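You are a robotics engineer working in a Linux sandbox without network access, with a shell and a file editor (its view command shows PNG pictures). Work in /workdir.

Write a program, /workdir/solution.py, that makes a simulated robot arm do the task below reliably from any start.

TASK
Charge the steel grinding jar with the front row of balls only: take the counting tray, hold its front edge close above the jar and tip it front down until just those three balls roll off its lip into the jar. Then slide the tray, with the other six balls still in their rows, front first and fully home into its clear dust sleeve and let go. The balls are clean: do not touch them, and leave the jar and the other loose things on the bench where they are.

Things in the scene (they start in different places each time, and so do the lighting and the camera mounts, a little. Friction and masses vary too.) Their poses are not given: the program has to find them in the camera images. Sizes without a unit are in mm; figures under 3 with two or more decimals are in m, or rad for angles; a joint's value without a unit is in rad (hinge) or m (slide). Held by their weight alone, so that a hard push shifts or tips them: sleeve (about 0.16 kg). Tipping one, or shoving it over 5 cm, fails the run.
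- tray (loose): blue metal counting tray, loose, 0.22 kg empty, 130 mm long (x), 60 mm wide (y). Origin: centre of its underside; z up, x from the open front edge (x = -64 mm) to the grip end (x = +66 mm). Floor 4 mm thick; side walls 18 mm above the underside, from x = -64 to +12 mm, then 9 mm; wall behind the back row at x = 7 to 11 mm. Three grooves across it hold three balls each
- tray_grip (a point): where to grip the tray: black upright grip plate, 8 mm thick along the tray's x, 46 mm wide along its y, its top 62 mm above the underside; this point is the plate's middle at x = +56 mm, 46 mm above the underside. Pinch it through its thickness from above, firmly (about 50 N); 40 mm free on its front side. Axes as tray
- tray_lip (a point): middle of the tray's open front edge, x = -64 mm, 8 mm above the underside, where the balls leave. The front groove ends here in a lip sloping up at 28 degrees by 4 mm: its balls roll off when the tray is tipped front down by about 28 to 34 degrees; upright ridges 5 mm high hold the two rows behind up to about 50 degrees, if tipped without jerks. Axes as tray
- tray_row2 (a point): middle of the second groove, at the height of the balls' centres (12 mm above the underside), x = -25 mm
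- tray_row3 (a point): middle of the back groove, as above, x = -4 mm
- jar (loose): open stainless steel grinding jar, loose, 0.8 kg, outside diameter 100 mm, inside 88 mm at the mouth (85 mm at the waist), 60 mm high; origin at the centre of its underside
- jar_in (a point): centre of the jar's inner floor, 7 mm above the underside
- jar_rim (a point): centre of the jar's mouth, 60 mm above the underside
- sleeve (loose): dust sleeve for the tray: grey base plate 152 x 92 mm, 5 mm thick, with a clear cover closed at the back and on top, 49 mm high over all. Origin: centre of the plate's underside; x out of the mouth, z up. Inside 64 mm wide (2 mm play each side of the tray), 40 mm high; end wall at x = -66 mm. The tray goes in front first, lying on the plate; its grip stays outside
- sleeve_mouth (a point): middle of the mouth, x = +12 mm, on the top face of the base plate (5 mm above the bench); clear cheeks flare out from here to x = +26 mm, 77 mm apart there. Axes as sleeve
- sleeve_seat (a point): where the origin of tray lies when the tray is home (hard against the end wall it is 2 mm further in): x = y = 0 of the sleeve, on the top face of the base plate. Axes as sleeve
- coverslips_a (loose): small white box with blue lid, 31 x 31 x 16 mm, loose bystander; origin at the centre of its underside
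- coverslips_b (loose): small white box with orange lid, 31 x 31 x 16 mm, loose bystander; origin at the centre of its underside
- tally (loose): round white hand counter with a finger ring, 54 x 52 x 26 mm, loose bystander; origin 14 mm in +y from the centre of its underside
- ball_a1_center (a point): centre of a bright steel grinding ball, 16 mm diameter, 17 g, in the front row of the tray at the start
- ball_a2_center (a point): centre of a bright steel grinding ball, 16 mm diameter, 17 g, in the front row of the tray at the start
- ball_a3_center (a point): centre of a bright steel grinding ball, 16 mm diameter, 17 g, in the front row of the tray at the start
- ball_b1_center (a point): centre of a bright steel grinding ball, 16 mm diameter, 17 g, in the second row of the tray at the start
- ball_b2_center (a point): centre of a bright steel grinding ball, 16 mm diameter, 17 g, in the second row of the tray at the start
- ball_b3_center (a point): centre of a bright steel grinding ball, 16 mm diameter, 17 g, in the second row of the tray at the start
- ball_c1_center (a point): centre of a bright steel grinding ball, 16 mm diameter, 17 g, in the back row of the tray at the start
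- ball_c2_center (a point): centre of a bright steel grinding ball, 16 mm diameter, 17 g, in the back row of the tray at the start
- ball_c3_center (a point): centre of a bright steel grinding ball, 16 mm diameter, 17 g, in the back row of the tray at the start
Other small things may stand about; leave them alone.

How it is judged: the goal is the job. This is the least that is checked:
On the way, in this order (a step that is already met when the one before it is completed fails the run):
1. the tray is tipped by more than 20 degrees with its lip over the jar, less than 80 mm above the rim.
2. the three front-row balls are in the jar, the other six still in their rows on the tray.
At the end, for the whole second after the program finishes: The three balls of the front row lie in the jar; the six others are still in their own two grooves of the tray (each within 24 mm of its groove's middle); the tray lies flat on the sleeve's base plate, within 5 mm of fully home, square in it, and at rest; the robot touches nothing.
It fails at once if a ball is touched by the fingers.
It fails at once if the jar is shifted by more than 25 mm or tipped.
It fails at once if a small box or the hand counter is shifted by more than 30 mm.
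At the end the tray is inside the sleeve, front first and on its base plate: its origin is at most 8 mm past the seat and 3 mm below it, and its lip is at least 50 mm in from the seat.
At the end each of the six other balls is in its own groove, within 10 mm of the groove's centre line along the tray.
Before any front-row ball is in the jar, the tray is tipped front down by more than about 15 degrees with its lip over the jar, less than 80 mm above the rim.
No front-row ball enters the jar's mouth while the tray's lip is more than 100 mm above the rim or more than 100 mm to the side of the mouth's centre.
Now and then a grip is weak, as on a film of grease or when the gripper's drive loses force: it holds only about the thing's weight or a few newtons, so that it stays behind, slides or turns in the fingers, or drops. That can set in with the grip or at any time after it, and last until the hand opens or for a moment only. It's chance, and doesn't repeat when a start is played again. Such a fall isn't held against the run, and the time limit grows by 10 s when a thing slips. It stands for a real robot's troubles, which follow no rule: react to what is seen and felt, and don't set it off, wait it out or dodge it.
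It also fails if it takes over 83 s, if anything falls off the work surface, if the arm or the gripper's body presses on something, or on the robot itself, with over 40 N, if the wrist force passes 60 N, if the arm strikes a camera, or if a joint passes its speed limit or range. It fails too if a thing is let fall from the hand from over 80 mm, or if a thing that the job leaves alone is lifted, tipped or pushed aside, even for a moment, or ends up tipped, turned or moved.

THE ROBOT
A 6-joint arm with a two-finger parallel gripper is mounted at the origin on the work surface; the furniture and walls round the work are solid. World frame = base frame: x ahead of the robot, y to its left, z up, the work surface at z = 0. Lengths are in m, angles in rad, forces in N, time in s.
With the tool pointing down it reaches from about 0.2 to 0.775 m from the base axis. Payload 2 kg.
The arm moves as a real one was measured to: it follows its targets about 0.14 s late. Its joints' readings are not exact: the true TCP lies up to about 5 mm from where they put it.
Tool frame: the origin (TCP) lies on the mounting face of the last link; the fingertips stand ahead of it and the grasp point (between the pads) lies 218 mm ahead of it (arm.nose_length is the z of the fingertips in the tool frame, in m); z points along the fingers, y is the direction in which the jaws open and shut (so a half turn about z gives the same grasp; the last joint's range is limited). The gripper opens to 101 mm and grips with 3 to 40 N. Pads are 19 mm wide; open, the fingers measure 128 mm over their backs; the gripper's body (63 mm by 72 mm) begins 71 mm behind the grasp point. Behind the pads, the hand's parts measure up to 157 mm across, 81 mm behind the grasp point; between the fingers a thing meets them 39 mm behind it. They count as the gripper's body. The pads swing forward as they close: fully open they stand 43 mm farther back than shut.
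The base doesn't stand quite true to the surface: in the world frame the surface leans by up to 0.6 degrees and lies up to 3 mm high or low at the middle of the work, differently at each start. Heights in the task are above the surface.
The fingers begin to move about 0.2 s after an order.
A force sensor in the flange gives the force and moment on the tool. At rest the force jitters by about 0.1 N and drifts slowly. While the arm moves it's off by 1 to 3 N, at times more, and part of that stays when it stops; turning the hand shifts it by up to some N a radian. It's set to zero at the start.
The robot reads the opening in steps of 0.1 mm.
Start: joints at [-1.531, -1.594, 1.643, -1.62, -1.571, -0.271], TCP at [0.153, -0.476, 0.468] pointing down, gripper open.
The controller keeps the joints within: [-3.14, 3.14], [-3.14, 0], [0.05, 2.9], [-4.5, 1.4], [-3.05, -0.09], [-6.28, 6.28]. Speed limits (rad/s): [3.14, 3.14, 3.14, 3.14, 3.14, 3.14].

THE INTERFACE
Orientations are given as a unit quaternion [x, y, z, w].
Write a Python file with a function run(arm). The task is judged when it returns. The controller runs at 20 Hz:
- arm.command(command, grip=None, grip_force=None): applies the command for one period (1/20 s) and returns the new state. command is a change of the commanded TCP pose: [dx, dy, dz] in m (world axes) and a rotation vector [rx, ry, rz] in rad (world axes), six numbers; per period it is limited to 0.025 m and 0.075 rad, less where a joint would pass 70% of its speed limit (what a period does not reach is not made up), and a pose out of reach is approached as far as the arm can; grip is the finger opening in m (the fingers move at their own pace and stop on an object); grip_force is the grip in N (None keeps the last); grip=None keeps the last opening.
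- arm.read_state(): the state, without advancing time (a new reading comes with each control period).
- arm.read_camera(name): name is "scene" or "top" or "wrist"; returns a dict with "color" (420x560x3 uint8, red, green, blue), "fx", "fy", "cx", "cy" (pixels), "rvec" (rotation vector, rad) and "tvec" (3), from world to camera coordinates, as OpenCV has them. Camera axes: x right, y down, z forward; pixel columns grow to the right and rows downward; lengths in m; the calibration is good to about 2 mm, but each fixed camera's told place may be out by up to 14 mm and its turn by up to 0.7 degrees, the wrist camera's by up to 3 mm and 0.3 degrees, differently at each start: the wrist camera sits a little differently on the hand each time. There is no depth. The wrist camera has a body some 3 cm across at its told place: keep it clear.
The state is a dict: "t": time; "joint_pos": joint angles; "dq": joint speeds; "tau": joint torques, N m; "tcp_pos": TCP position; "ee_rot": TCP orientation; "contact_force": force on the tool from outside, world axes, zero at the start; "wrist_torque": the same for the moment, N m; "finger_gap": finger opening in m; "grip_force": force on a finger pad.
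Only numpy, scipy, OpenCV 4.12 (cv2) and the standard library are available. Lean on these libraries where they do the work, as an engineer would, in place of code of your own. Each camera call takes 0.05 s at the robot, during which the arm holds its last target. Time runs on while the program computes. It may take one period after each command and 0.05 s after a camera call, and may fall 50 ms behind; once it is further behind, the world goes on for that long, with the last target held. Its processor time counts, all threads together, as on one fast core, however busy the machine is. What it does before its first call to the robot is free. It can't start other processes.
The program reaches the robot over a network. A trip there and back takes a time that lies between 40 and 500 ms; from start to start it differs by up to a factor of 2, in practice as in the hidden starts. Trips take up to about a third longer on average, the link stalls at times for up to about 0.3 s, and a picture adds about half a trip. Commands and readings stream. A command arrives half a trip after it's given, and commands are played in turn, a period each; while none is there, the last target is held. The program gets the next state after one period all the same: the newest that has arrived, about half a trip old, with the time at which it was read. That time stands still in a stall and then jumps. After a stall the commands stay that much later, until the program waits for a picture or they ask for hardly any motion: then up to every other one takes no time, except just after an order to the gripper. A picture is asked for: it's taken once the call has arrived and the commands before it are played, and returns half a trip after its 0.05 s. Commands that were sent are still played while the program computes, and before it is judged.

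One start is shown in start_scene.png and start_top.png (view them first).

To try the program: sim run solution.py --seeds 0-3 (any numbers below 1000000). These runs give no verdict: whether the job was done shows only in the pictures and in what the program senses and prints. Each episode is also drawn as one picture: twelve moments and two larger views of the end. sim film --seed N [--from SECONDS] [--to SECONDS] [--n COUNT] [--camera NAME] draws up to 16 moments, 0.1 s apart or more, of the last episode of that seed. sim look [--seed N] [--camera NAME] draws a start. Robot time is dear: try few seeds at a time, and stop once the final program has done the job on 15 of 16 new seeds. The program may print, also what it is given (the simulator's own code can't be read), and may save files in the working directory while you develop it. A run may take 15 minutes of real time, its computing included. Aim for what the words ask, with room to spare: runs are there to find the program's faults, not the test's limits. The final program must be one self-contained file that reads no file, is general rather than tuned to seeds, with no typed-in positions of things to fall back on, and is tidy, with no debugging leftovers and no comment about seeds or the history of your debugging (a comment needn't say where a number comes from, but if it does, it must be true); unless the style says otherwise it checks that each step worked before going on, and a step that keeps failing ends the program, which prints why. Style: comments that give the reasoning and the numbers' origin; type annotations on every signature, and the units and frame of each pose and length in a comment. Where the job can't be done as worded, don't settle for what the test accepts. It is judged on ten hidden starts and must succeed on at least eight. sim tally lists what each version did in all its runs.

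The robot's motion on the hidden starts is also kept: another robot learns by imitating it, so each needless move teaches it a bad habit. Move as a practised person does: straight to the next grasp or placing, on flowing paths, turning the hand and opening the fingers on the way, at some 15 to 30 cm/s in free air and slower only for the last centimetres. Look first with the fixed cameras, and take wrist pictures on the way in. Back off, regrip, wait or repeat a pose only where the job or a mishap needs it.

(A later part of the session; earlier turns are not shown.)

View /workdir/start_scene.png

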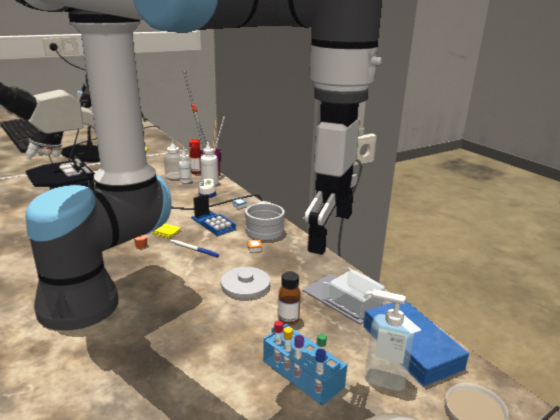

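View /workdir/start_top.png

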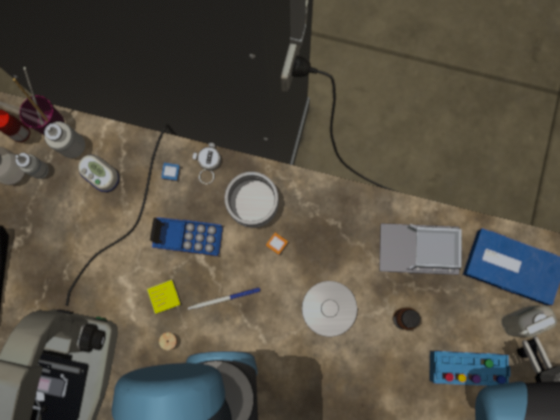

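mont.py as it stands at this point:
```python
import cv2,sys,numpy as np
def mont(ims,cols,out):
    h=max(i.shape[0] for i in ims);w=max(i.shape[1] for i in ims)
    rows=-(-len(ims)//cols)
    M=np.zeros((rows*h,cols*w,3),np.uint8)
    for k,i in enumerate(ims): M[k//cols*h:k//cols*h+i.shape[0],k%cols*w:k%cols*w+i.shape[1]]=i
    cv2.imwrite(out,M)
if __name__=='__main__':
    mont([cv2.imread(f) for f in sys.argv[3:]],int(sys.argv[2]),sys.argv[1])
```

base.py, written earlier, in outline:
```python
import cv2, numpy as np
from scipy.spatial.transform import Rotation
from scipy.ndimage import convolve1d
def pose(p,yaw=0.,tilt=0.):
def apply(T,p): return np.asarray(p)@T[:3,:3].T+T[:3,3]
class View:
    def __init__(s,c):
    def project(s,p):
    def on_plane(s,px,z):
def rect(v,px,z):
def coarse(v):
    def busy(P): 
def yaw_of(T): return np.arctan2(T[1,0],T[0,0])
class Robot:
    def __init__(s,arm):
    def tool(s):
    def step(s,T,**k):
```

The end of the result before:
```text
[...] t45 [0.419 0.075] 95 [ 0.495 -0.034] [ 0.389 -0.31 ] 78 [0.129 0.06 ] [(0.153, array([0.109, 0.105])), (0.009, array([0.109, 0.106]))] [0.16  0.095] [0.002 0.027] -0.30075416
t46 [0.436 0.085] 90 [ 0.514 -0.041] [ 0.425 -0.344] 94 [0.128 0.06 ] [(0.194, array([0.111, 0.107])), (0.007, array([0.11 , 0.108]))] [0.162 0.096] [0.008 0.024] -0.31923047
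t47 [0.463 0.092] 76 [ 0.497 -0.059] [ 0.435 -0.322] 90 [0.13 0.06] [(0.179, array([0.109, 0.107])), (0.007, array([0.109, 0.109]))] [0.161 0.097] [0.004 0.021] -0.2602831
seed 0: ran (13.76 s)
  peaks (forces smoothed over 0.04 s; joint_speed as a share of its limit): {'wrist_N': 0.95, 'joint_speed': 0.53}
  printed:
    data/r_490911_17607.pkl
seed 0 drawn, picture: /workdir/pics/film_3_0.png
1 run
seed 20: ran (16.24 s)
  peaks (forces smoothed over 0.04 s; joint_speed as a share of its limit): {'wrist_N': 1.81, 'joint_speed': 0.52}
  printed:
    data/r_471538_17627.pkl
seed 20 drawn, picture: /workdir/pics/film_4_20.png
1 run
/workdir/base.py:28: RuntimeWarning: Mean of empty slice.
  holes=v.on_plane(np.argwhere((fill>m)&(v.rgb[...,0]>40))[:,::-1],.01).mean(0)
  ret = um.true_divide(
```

```bash
cd /workdir; cat > show.py <<'E'
import pickle,sys
from mont import mont
log,pics=pickle.load(open(sys.argv[1],'rb'))
mont([p[1]['color'][...,::-1] for p in pics],3,sys.argv[2])
for p in pics: print(p[0],p[2]['t'],p[3],p[2]['tcp_pos'].round(4))
E
python3 show.py data/r_490911_17607.pkl m1.png; python3 show.py data/r_471538_17627.pkl m2.png
```

View /workdir/m1.png

View /workdir/m2.png

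View /workdir/pics/film_3_0.png

```text
top 0.2 0 [ 0.1529 -0.476   0.4685]
scene 0.5 0 [ 0.1529 -0.476   0.4685]
wrist 3.85 61 [0.4653 0.1043 0.3541]
wrist 4.5333 69 [0.4656 0.1047 0.354 ]
wrist 5.6333 85 [0.4656 0.1047 0.3142]
wrist 6.9833 106 [0.4457 0.0484 0.3638]
wrist 9.375 148 [ 0.375  -0.1755  0.2792]
wrist 10.9833 174 [ 0.3807 -0.275   0.324 ]
wrist 12.3833 196 [ 0.3925 -0.2515  0.324 ]
top 0.2167 0 [ 0.1529 -0.476   0.4685]
scene 0.5083 0 [ 0.1529 -0.476   0.4685]
wrist 3.825 58 [0.4118 0.1093 0.3541]
wrist 4.5167 66 [0.412  0.1099 0.354 ]
wrist 5.625 82 [0.412  0.1099 0.3142]
wrist 6.975 103 [0.4136 0.0501 0.3638]
wrist 11.8667 195 [ 0.3941 -0.4846  0.2792]
wrist 13.45 221 [ 0.3956 -0.385   0.324 ]
wrist 14.8667 243 [ 0.3821 -0.4075  0.324 ]
```

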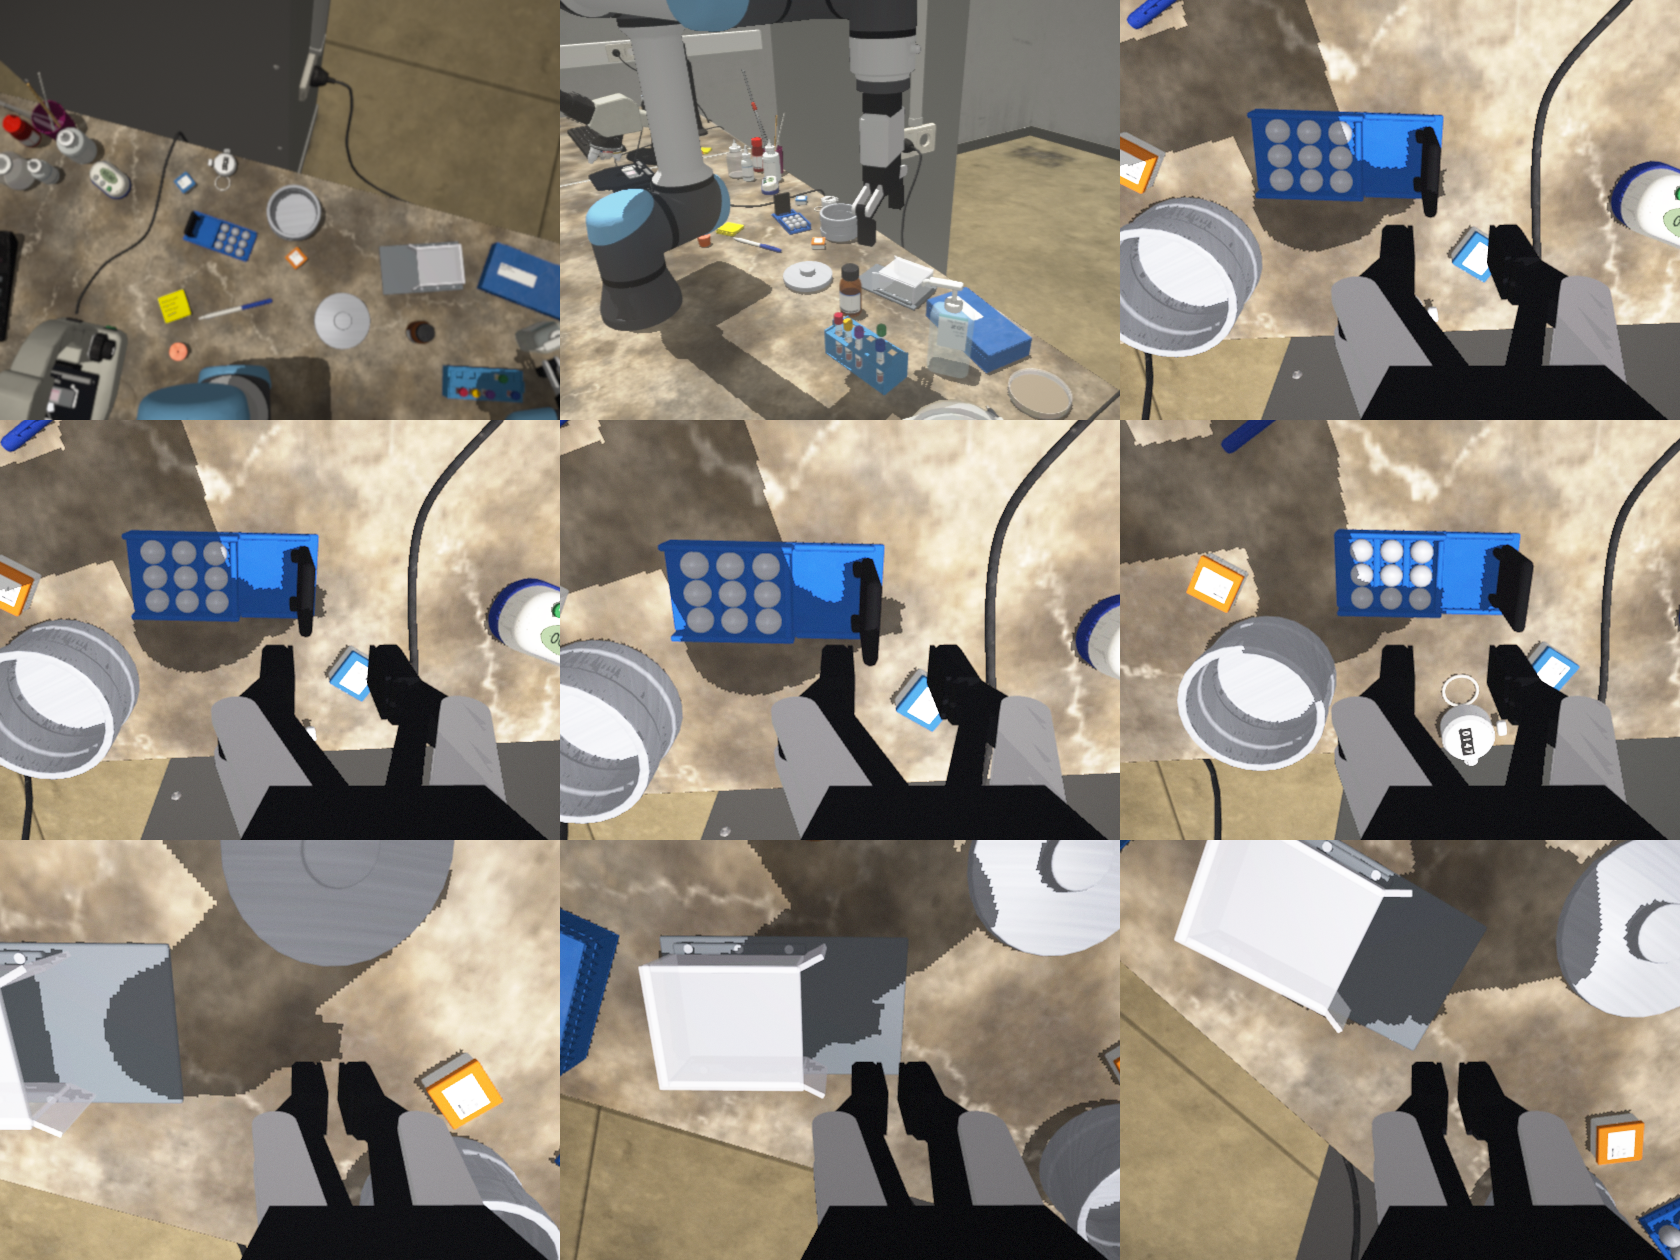

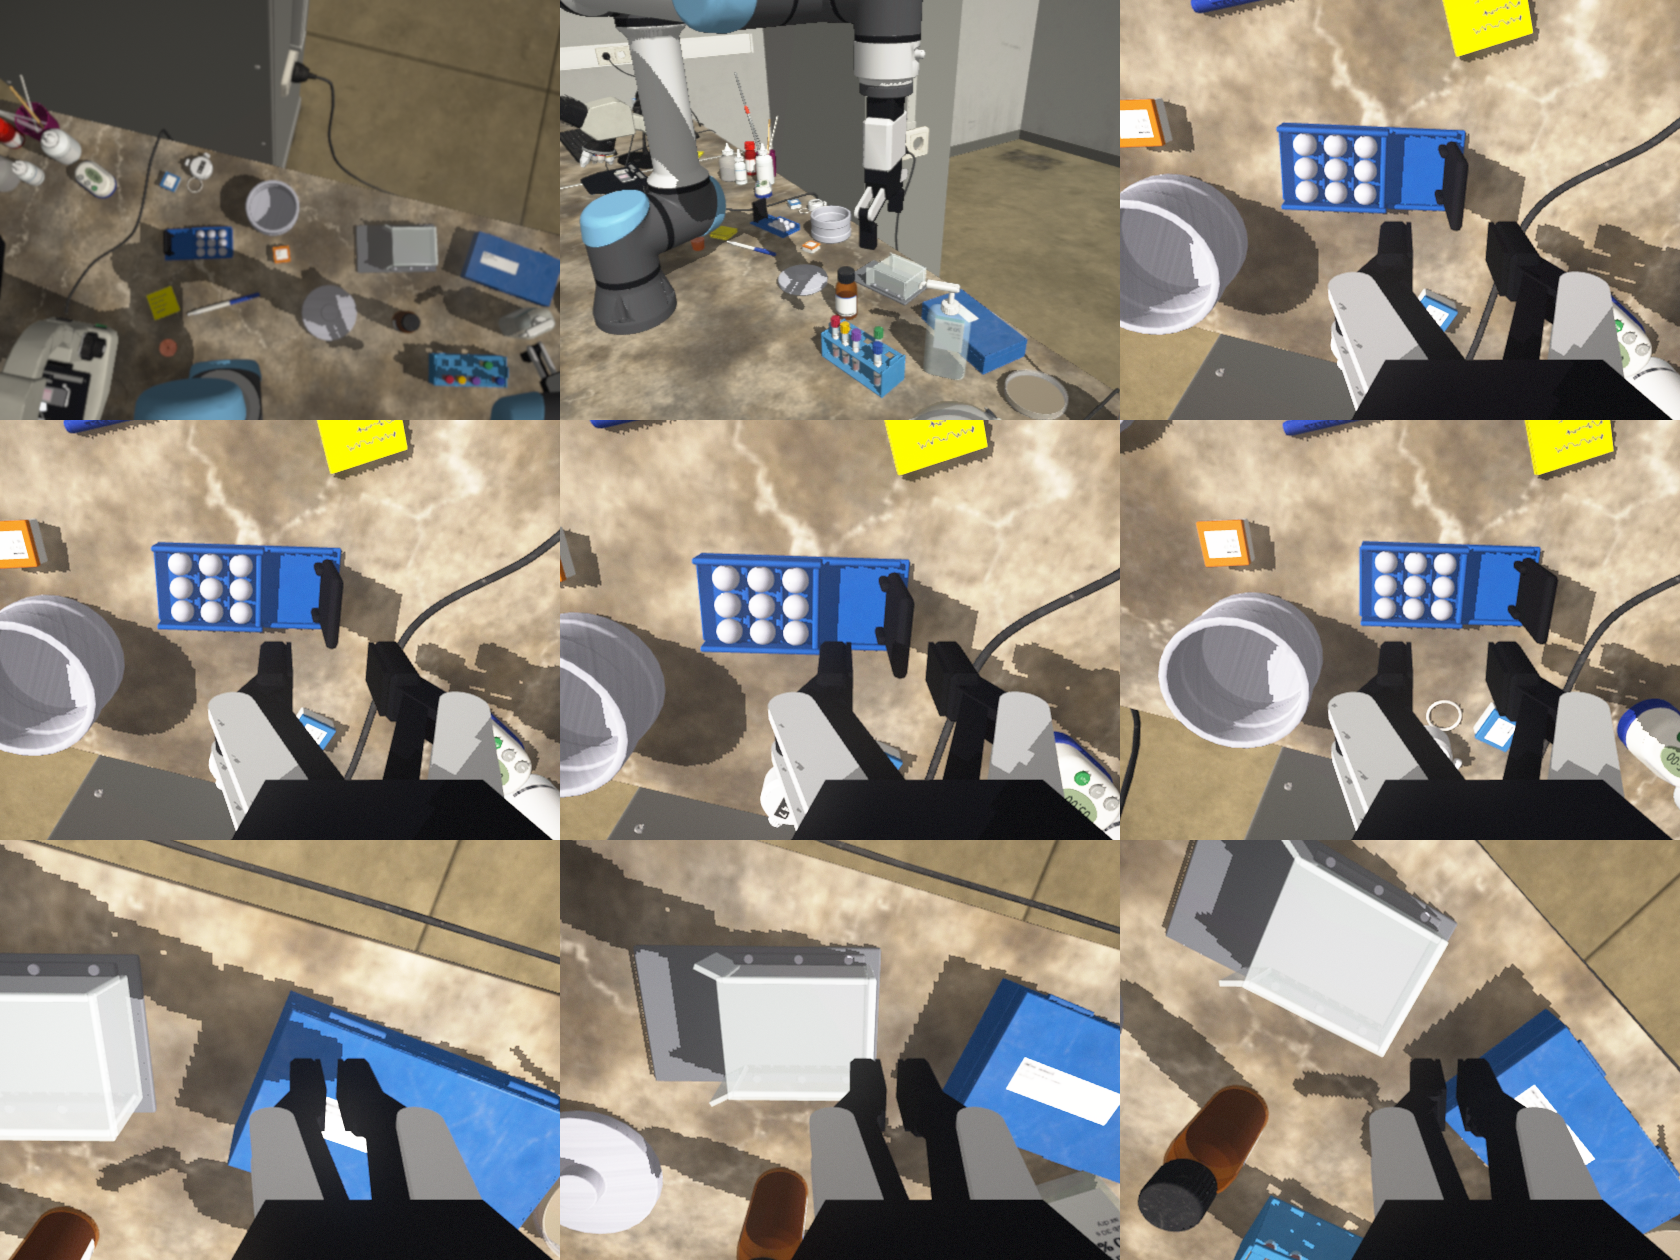

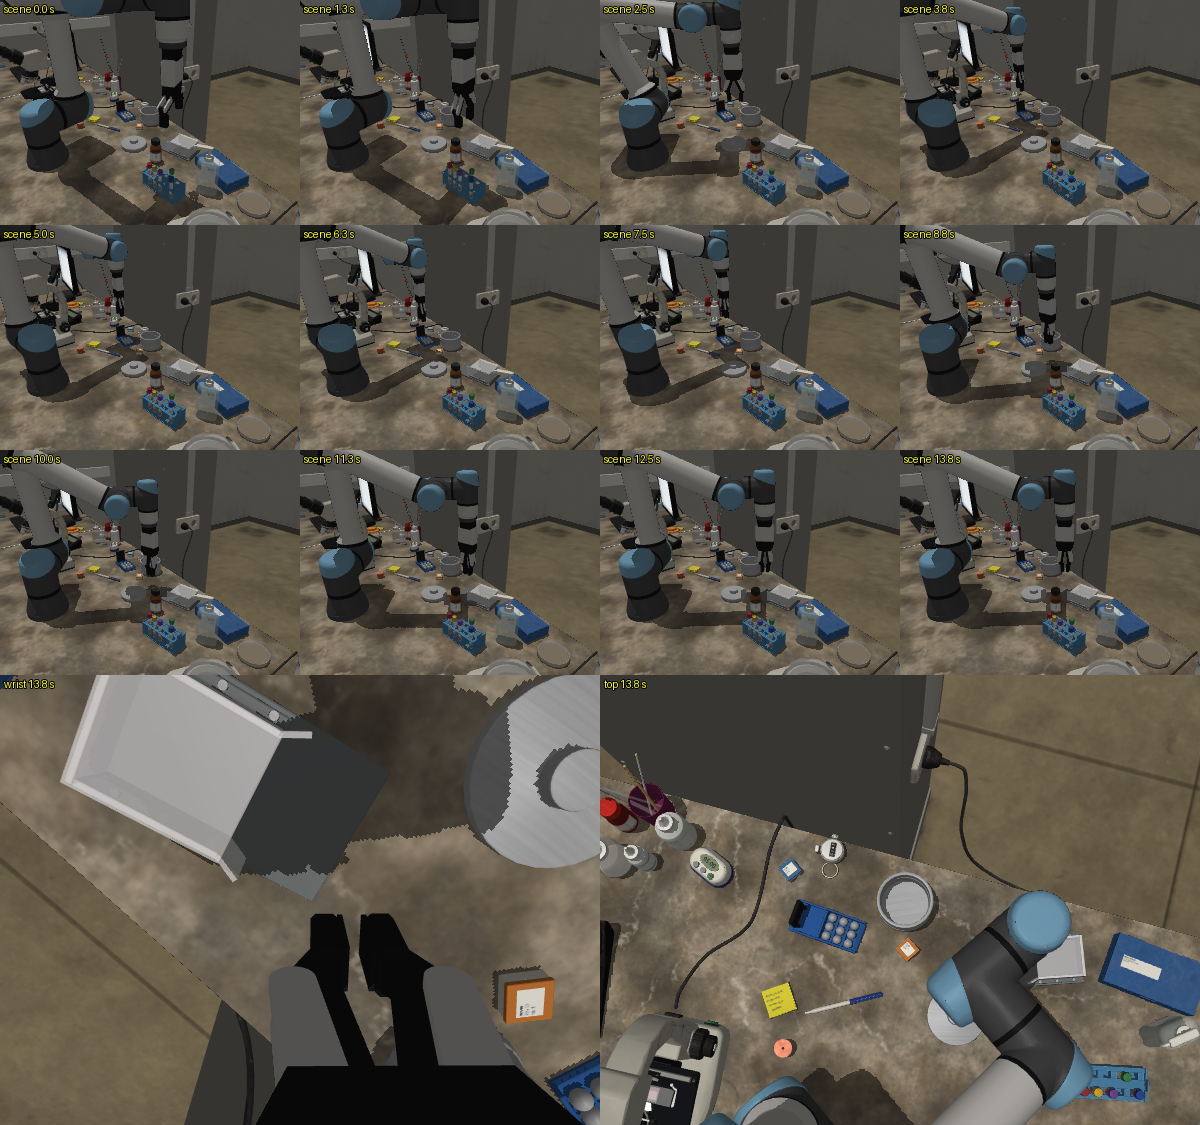

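```bash
cd /workdir; cat > fit.py <<'E'
from base import *
from itertools import product
from scipy.optimize import least_squares
from scipy.ndimage import gaussian_filter1d
def box(x,y,z): return np.array(list(product(x,y,z)))/1000
def drum(r,z): 
    a=np.linspace(0,2*np.pi,40,endpoint=False); return np.array([[r*np.cos(t),r*np.sin(t),h] for t in a for h in z])/1000
def cheek(s): return np.array([[x,s*y,z] for x,y in ((12,32),(11,35),(26,38.5),(25,41.3)) for z in (5,49)])/1000
TRAY=dict(parts=[box((-64,66),(-30,30),(0,4)),box((-64,11),(-30,30),(0,8))]+[box(x,y,(0,h)) for x,h in (((-64,12),18),((12,66),9)) for y in ((-30,-27),(27,30))],hide=[box((50,62),(-25,25),(4,64))],rng=(.15,.75))
SLEEVE=dict(parts=[box((-76,76),(-46,46),(0,5)),box((-69,12),(-35,35),(5,49)),cheek(1),cheek(-1)],hide=[],rng=(-.35,.1))
JAR=dict(parts=[drum(50,(0,60))],hide=[],rng=(-.35,.1))
def sample(im,uv): return cv2.remap(im,uv.astype('f4').reshape(len(uv),-1,2),None,cv2.INTER_LINEAR,borderMode=cv2.BORDER_REPLICATE).reshape(uv.shape[:-1])
def outline(v,M,T,hide):
    P=[];N=[];H=[]
    for part in M['parts']:
        uv=v.project(apply(T,part)); i=cv2.convexHull(uv.astype('f4'),returnPoints=False).ravel(); H.append(uv[i])
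        for a,b in zip(i,np.roll(i,-1)):
            d=uv[b]-uv[a]; L=np.linalg.norm(d); n=int(L/3+.5)
            if n==0: continue
            s=(np.arange(n)[:,None]+.5)/n; P.append(part[a]+s*(part[b]-part[a])); N.append(np.tile([d[1]/L,-d[0]/L],(n,1)))
    P=np.vstack(P);N=np.vstack(N)
    free=np.zeros(v.blue.shape,'u1'); free[4:-4,4:-4]=1
    for h in H+[v.project(h) for h in hide+[apply(T,h) for h in M['hide']]]:
        cv2.fillConvexPoly(free,cv2.convexHull(np.round(h).astype('i4')),0)
    k=sample(free,v.project(apply(T,P))+2.5*N)>0
    return P[k],N[k]
def shifted(T,x):
    U=T.copy(); U[:3,3]+=x[:3]; U[:3,:3]=T[:3,:3]@cv2.Rodrigues(x[3:])[0]; return U
def fit(v,M,T0,sig,hide=[],reach=(24,12,5,3)):
    im=np.clip(v.blue,*M['rng']); x=np.zeros(6); sig=np.array(sig)
    for r in reach:
        T=shifted(T0,x*sig); P,N=outline(v,M,T,hide); uv=v.project(apply(T,P))
        o=np.arange(-r-2,r+2.1,.25)
        prof=sum(sample(im,uv[:,None]+o[:,None]*N[:,None]+k*N[:,None,::-1]*[1,-1]) for k in (-1,0,1))/3
        g=-gaussian_filter1d(prof,4,axis=1,order=1)*10
        e=uv+o[g.argmax(1),None]*N; ok=g.max(1)>.2*np.ptp(M['rng'])
        def res(x): return np.r_[((v.project(apply(shifted(T0,x*sig),P[ok]))-e[ok])*N[ok]).sum(1),x]
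        s=least_squares(res,x,loss='cauchy',f_scale=r/5); x=s.x
    return shifted(T0,x*sig),(np.abs(s.fun[:-6])<1.2).sum()/len(P),(v.project(apply(shifted(T0,x*sig),P)),e[ok])
def draw(v,M,T,dbg,k=4):
    im=cv2.resize(v.rgb[...,::-1].astype('u1'),None,fx=k,fy=k,interpolation=cv2.INTER_CUBIC)
    f=lambda p:tuple(np.round((p+.5)*k-.5).astype(int).tolist())
    for p in dbg[0]: cv2.circle(im,f(p),1,(0,255,0),-1)
    for p in dbg[1]: cv2.circle(im,f(p),1,(0,0,255),-1)
    for p in v.project(apply(T,np.vstack(M['parts']))): cv2.circle(im,f(p),2,(255,0,255),-1)
    a=np.maximum(dbg[0].min(0)-15,0)*k;b=(dbg[0].max(0)+15)*k
    return im[int(a[1]):int(b[1]),int(a[0]):int(b[0])]
if __name__=='__main__':
    import pickle,time
    from mont import mont
    np.set_printoptions(precision=1,suppress=True,linewidth=250)
    ims=[]
    for f in ('data/r_490911_17607.pkl','data/r_471538_17627.pkl'):
        log,pics=pickle.load(open(f,'rb')); V=[View(p[1]) for p in pics]
        t,j,s,_=coarse(V[0])
        if yaw_of(s)<0: s=s@pose([0,0,0],np.pi)
        for name,M,T,idx in (('tray',TRAY,t,(2,3,4,5)),('jar',JAR,j,(2,3,4,5)),('sleeve',SLEEVE,s,(6,7,8))):
            T,q,d=fit(V[0],M,T,[.02,.02,1e-5,1e-5,1e-5,.1],reach=(6,3)); print(name,'top',T[:3,3]*1e3,np.degrees(yaw_of(T)).round(2),q)
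            for i in idx:
                st=pics[i][2]; H=pose(st['tcp_pos']); H[:3,:3]=Rotation.from_quat(st['ee_rot']).as_matrix(); g=st['finger_gap']*500
                hide=[apply(H,box((-15,15),(-g-19,g+19),(190,237))),apply(H,box((-24,24),(-g-34,g+34),(120,200)))]
                t0=time.process_time()
                U,q,d=fit(V[i],M,T,[.02,.02,.005,.002,.002,.1],hide); print('   ',i,U[:3,3]*1e3,Rotation.from_matrix(U[:3,:3]).as_euler('ZYX',degrees=True),round(q,2),round(time.process_time()-t0,3))
                if (name,i) in (('tray',4),('jar',2),('sleeve',6),('sleeve',7)): ims.append(draw(V[i],M,U,d,3))
    mont(ims,3,'m1.png')
E
python3 fit.py
```

View /workdir/m1.png

```text
tray top [447.4  51.8  -0. ] 70.54 1.0
    2 [437.2  47.9  -1.6] [69.3  0.   0. ] 0.91 0.038
    3 [437.2  48.   -1.4] [69.3  0.   0. ] 0.87 0.044
    4 [437.4  48.6  -0.7] [69.3  0.   0. ] 0.95 0.041
    5 [438.1  47.4  -2.8] [69.4  0.  -0. ] 0.89 0.036
jar top [487.8 -88.    0. ] 0.22 0.8837209302325582
    2 [476.  -95.3  -2.6] [-4.1  2.9 -0.1] 0.89 0.071
    3 [475.9 -95.5  -2.6] [0.5 3.1 0. ] 0.88 0.043
    4 [476.5 -95.4  -1.9] [2.  2.6 0.1] 0.88 0.038
    5 [478.4 -95.2  -4.9] [-3.7 -0.  -0. ] 1.0 0.025
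sleeve top [ 385.3 -331.9    0. ] 93.46 0.8762886597938144
    6 [ 375.6 -330.1   -0.3] [92.7  0.1  1.9] 0.9 0.042
    7 [ 377.7 -329.6    0.6] [92.9  0.   0. ] 0.93 0.027
    8 [ 376.1 -328.9    0.3] [92.9  0.   0.9] 0.96 0.036
tray top [413.6  53.7   0. ] 91.42 0.9856115107913669
    2 [415.5  62.7  -7. ] [89.7  0.  -0. ] 0.84 0.037
    3 [415.5  62.7  -7. ] [89.7  0.  -0. ] 0.84 0.036
    4 [414.6  64.5  -2.4] [89.7 -0.   0. ] 0.89 0.036
    5 [415.4  64.2  -1.4] [89.7  0.  -0. ] 0.92 0.029
jar top [476.2 -89.9   0. ] -0.02 0.7857142857142857
    2 [475.1 -83.5  -5.1] [1.5 2.3 0. ] 0.89 0.043
    3 [475.1 -83.5  -5. ] [0.6 2.4 0. ] 0.88 0.043
    4 [476.7 -83.7  -4.9] [-0.5  0.  -0. ] 0.92 0.033
    5 [476.6 -82.3  -6. ] [ 0.4 -0.   0. ] 1.0 0.028
sleeve top [ 397.8 -331.4    0. ] 89.74 0.7368421052631579
    6 [ 399.4 -316.     1.7] [88.6 -0.  -0. ] 0.57 0.036
    7 [ 397.  -314.3   -0.7] [88.5 -0.  -0.9] 0.97 0.033
    8 [ 398.3 -315.6    0.8] [88.3  0.  -0.8] 0.95 0.035
```

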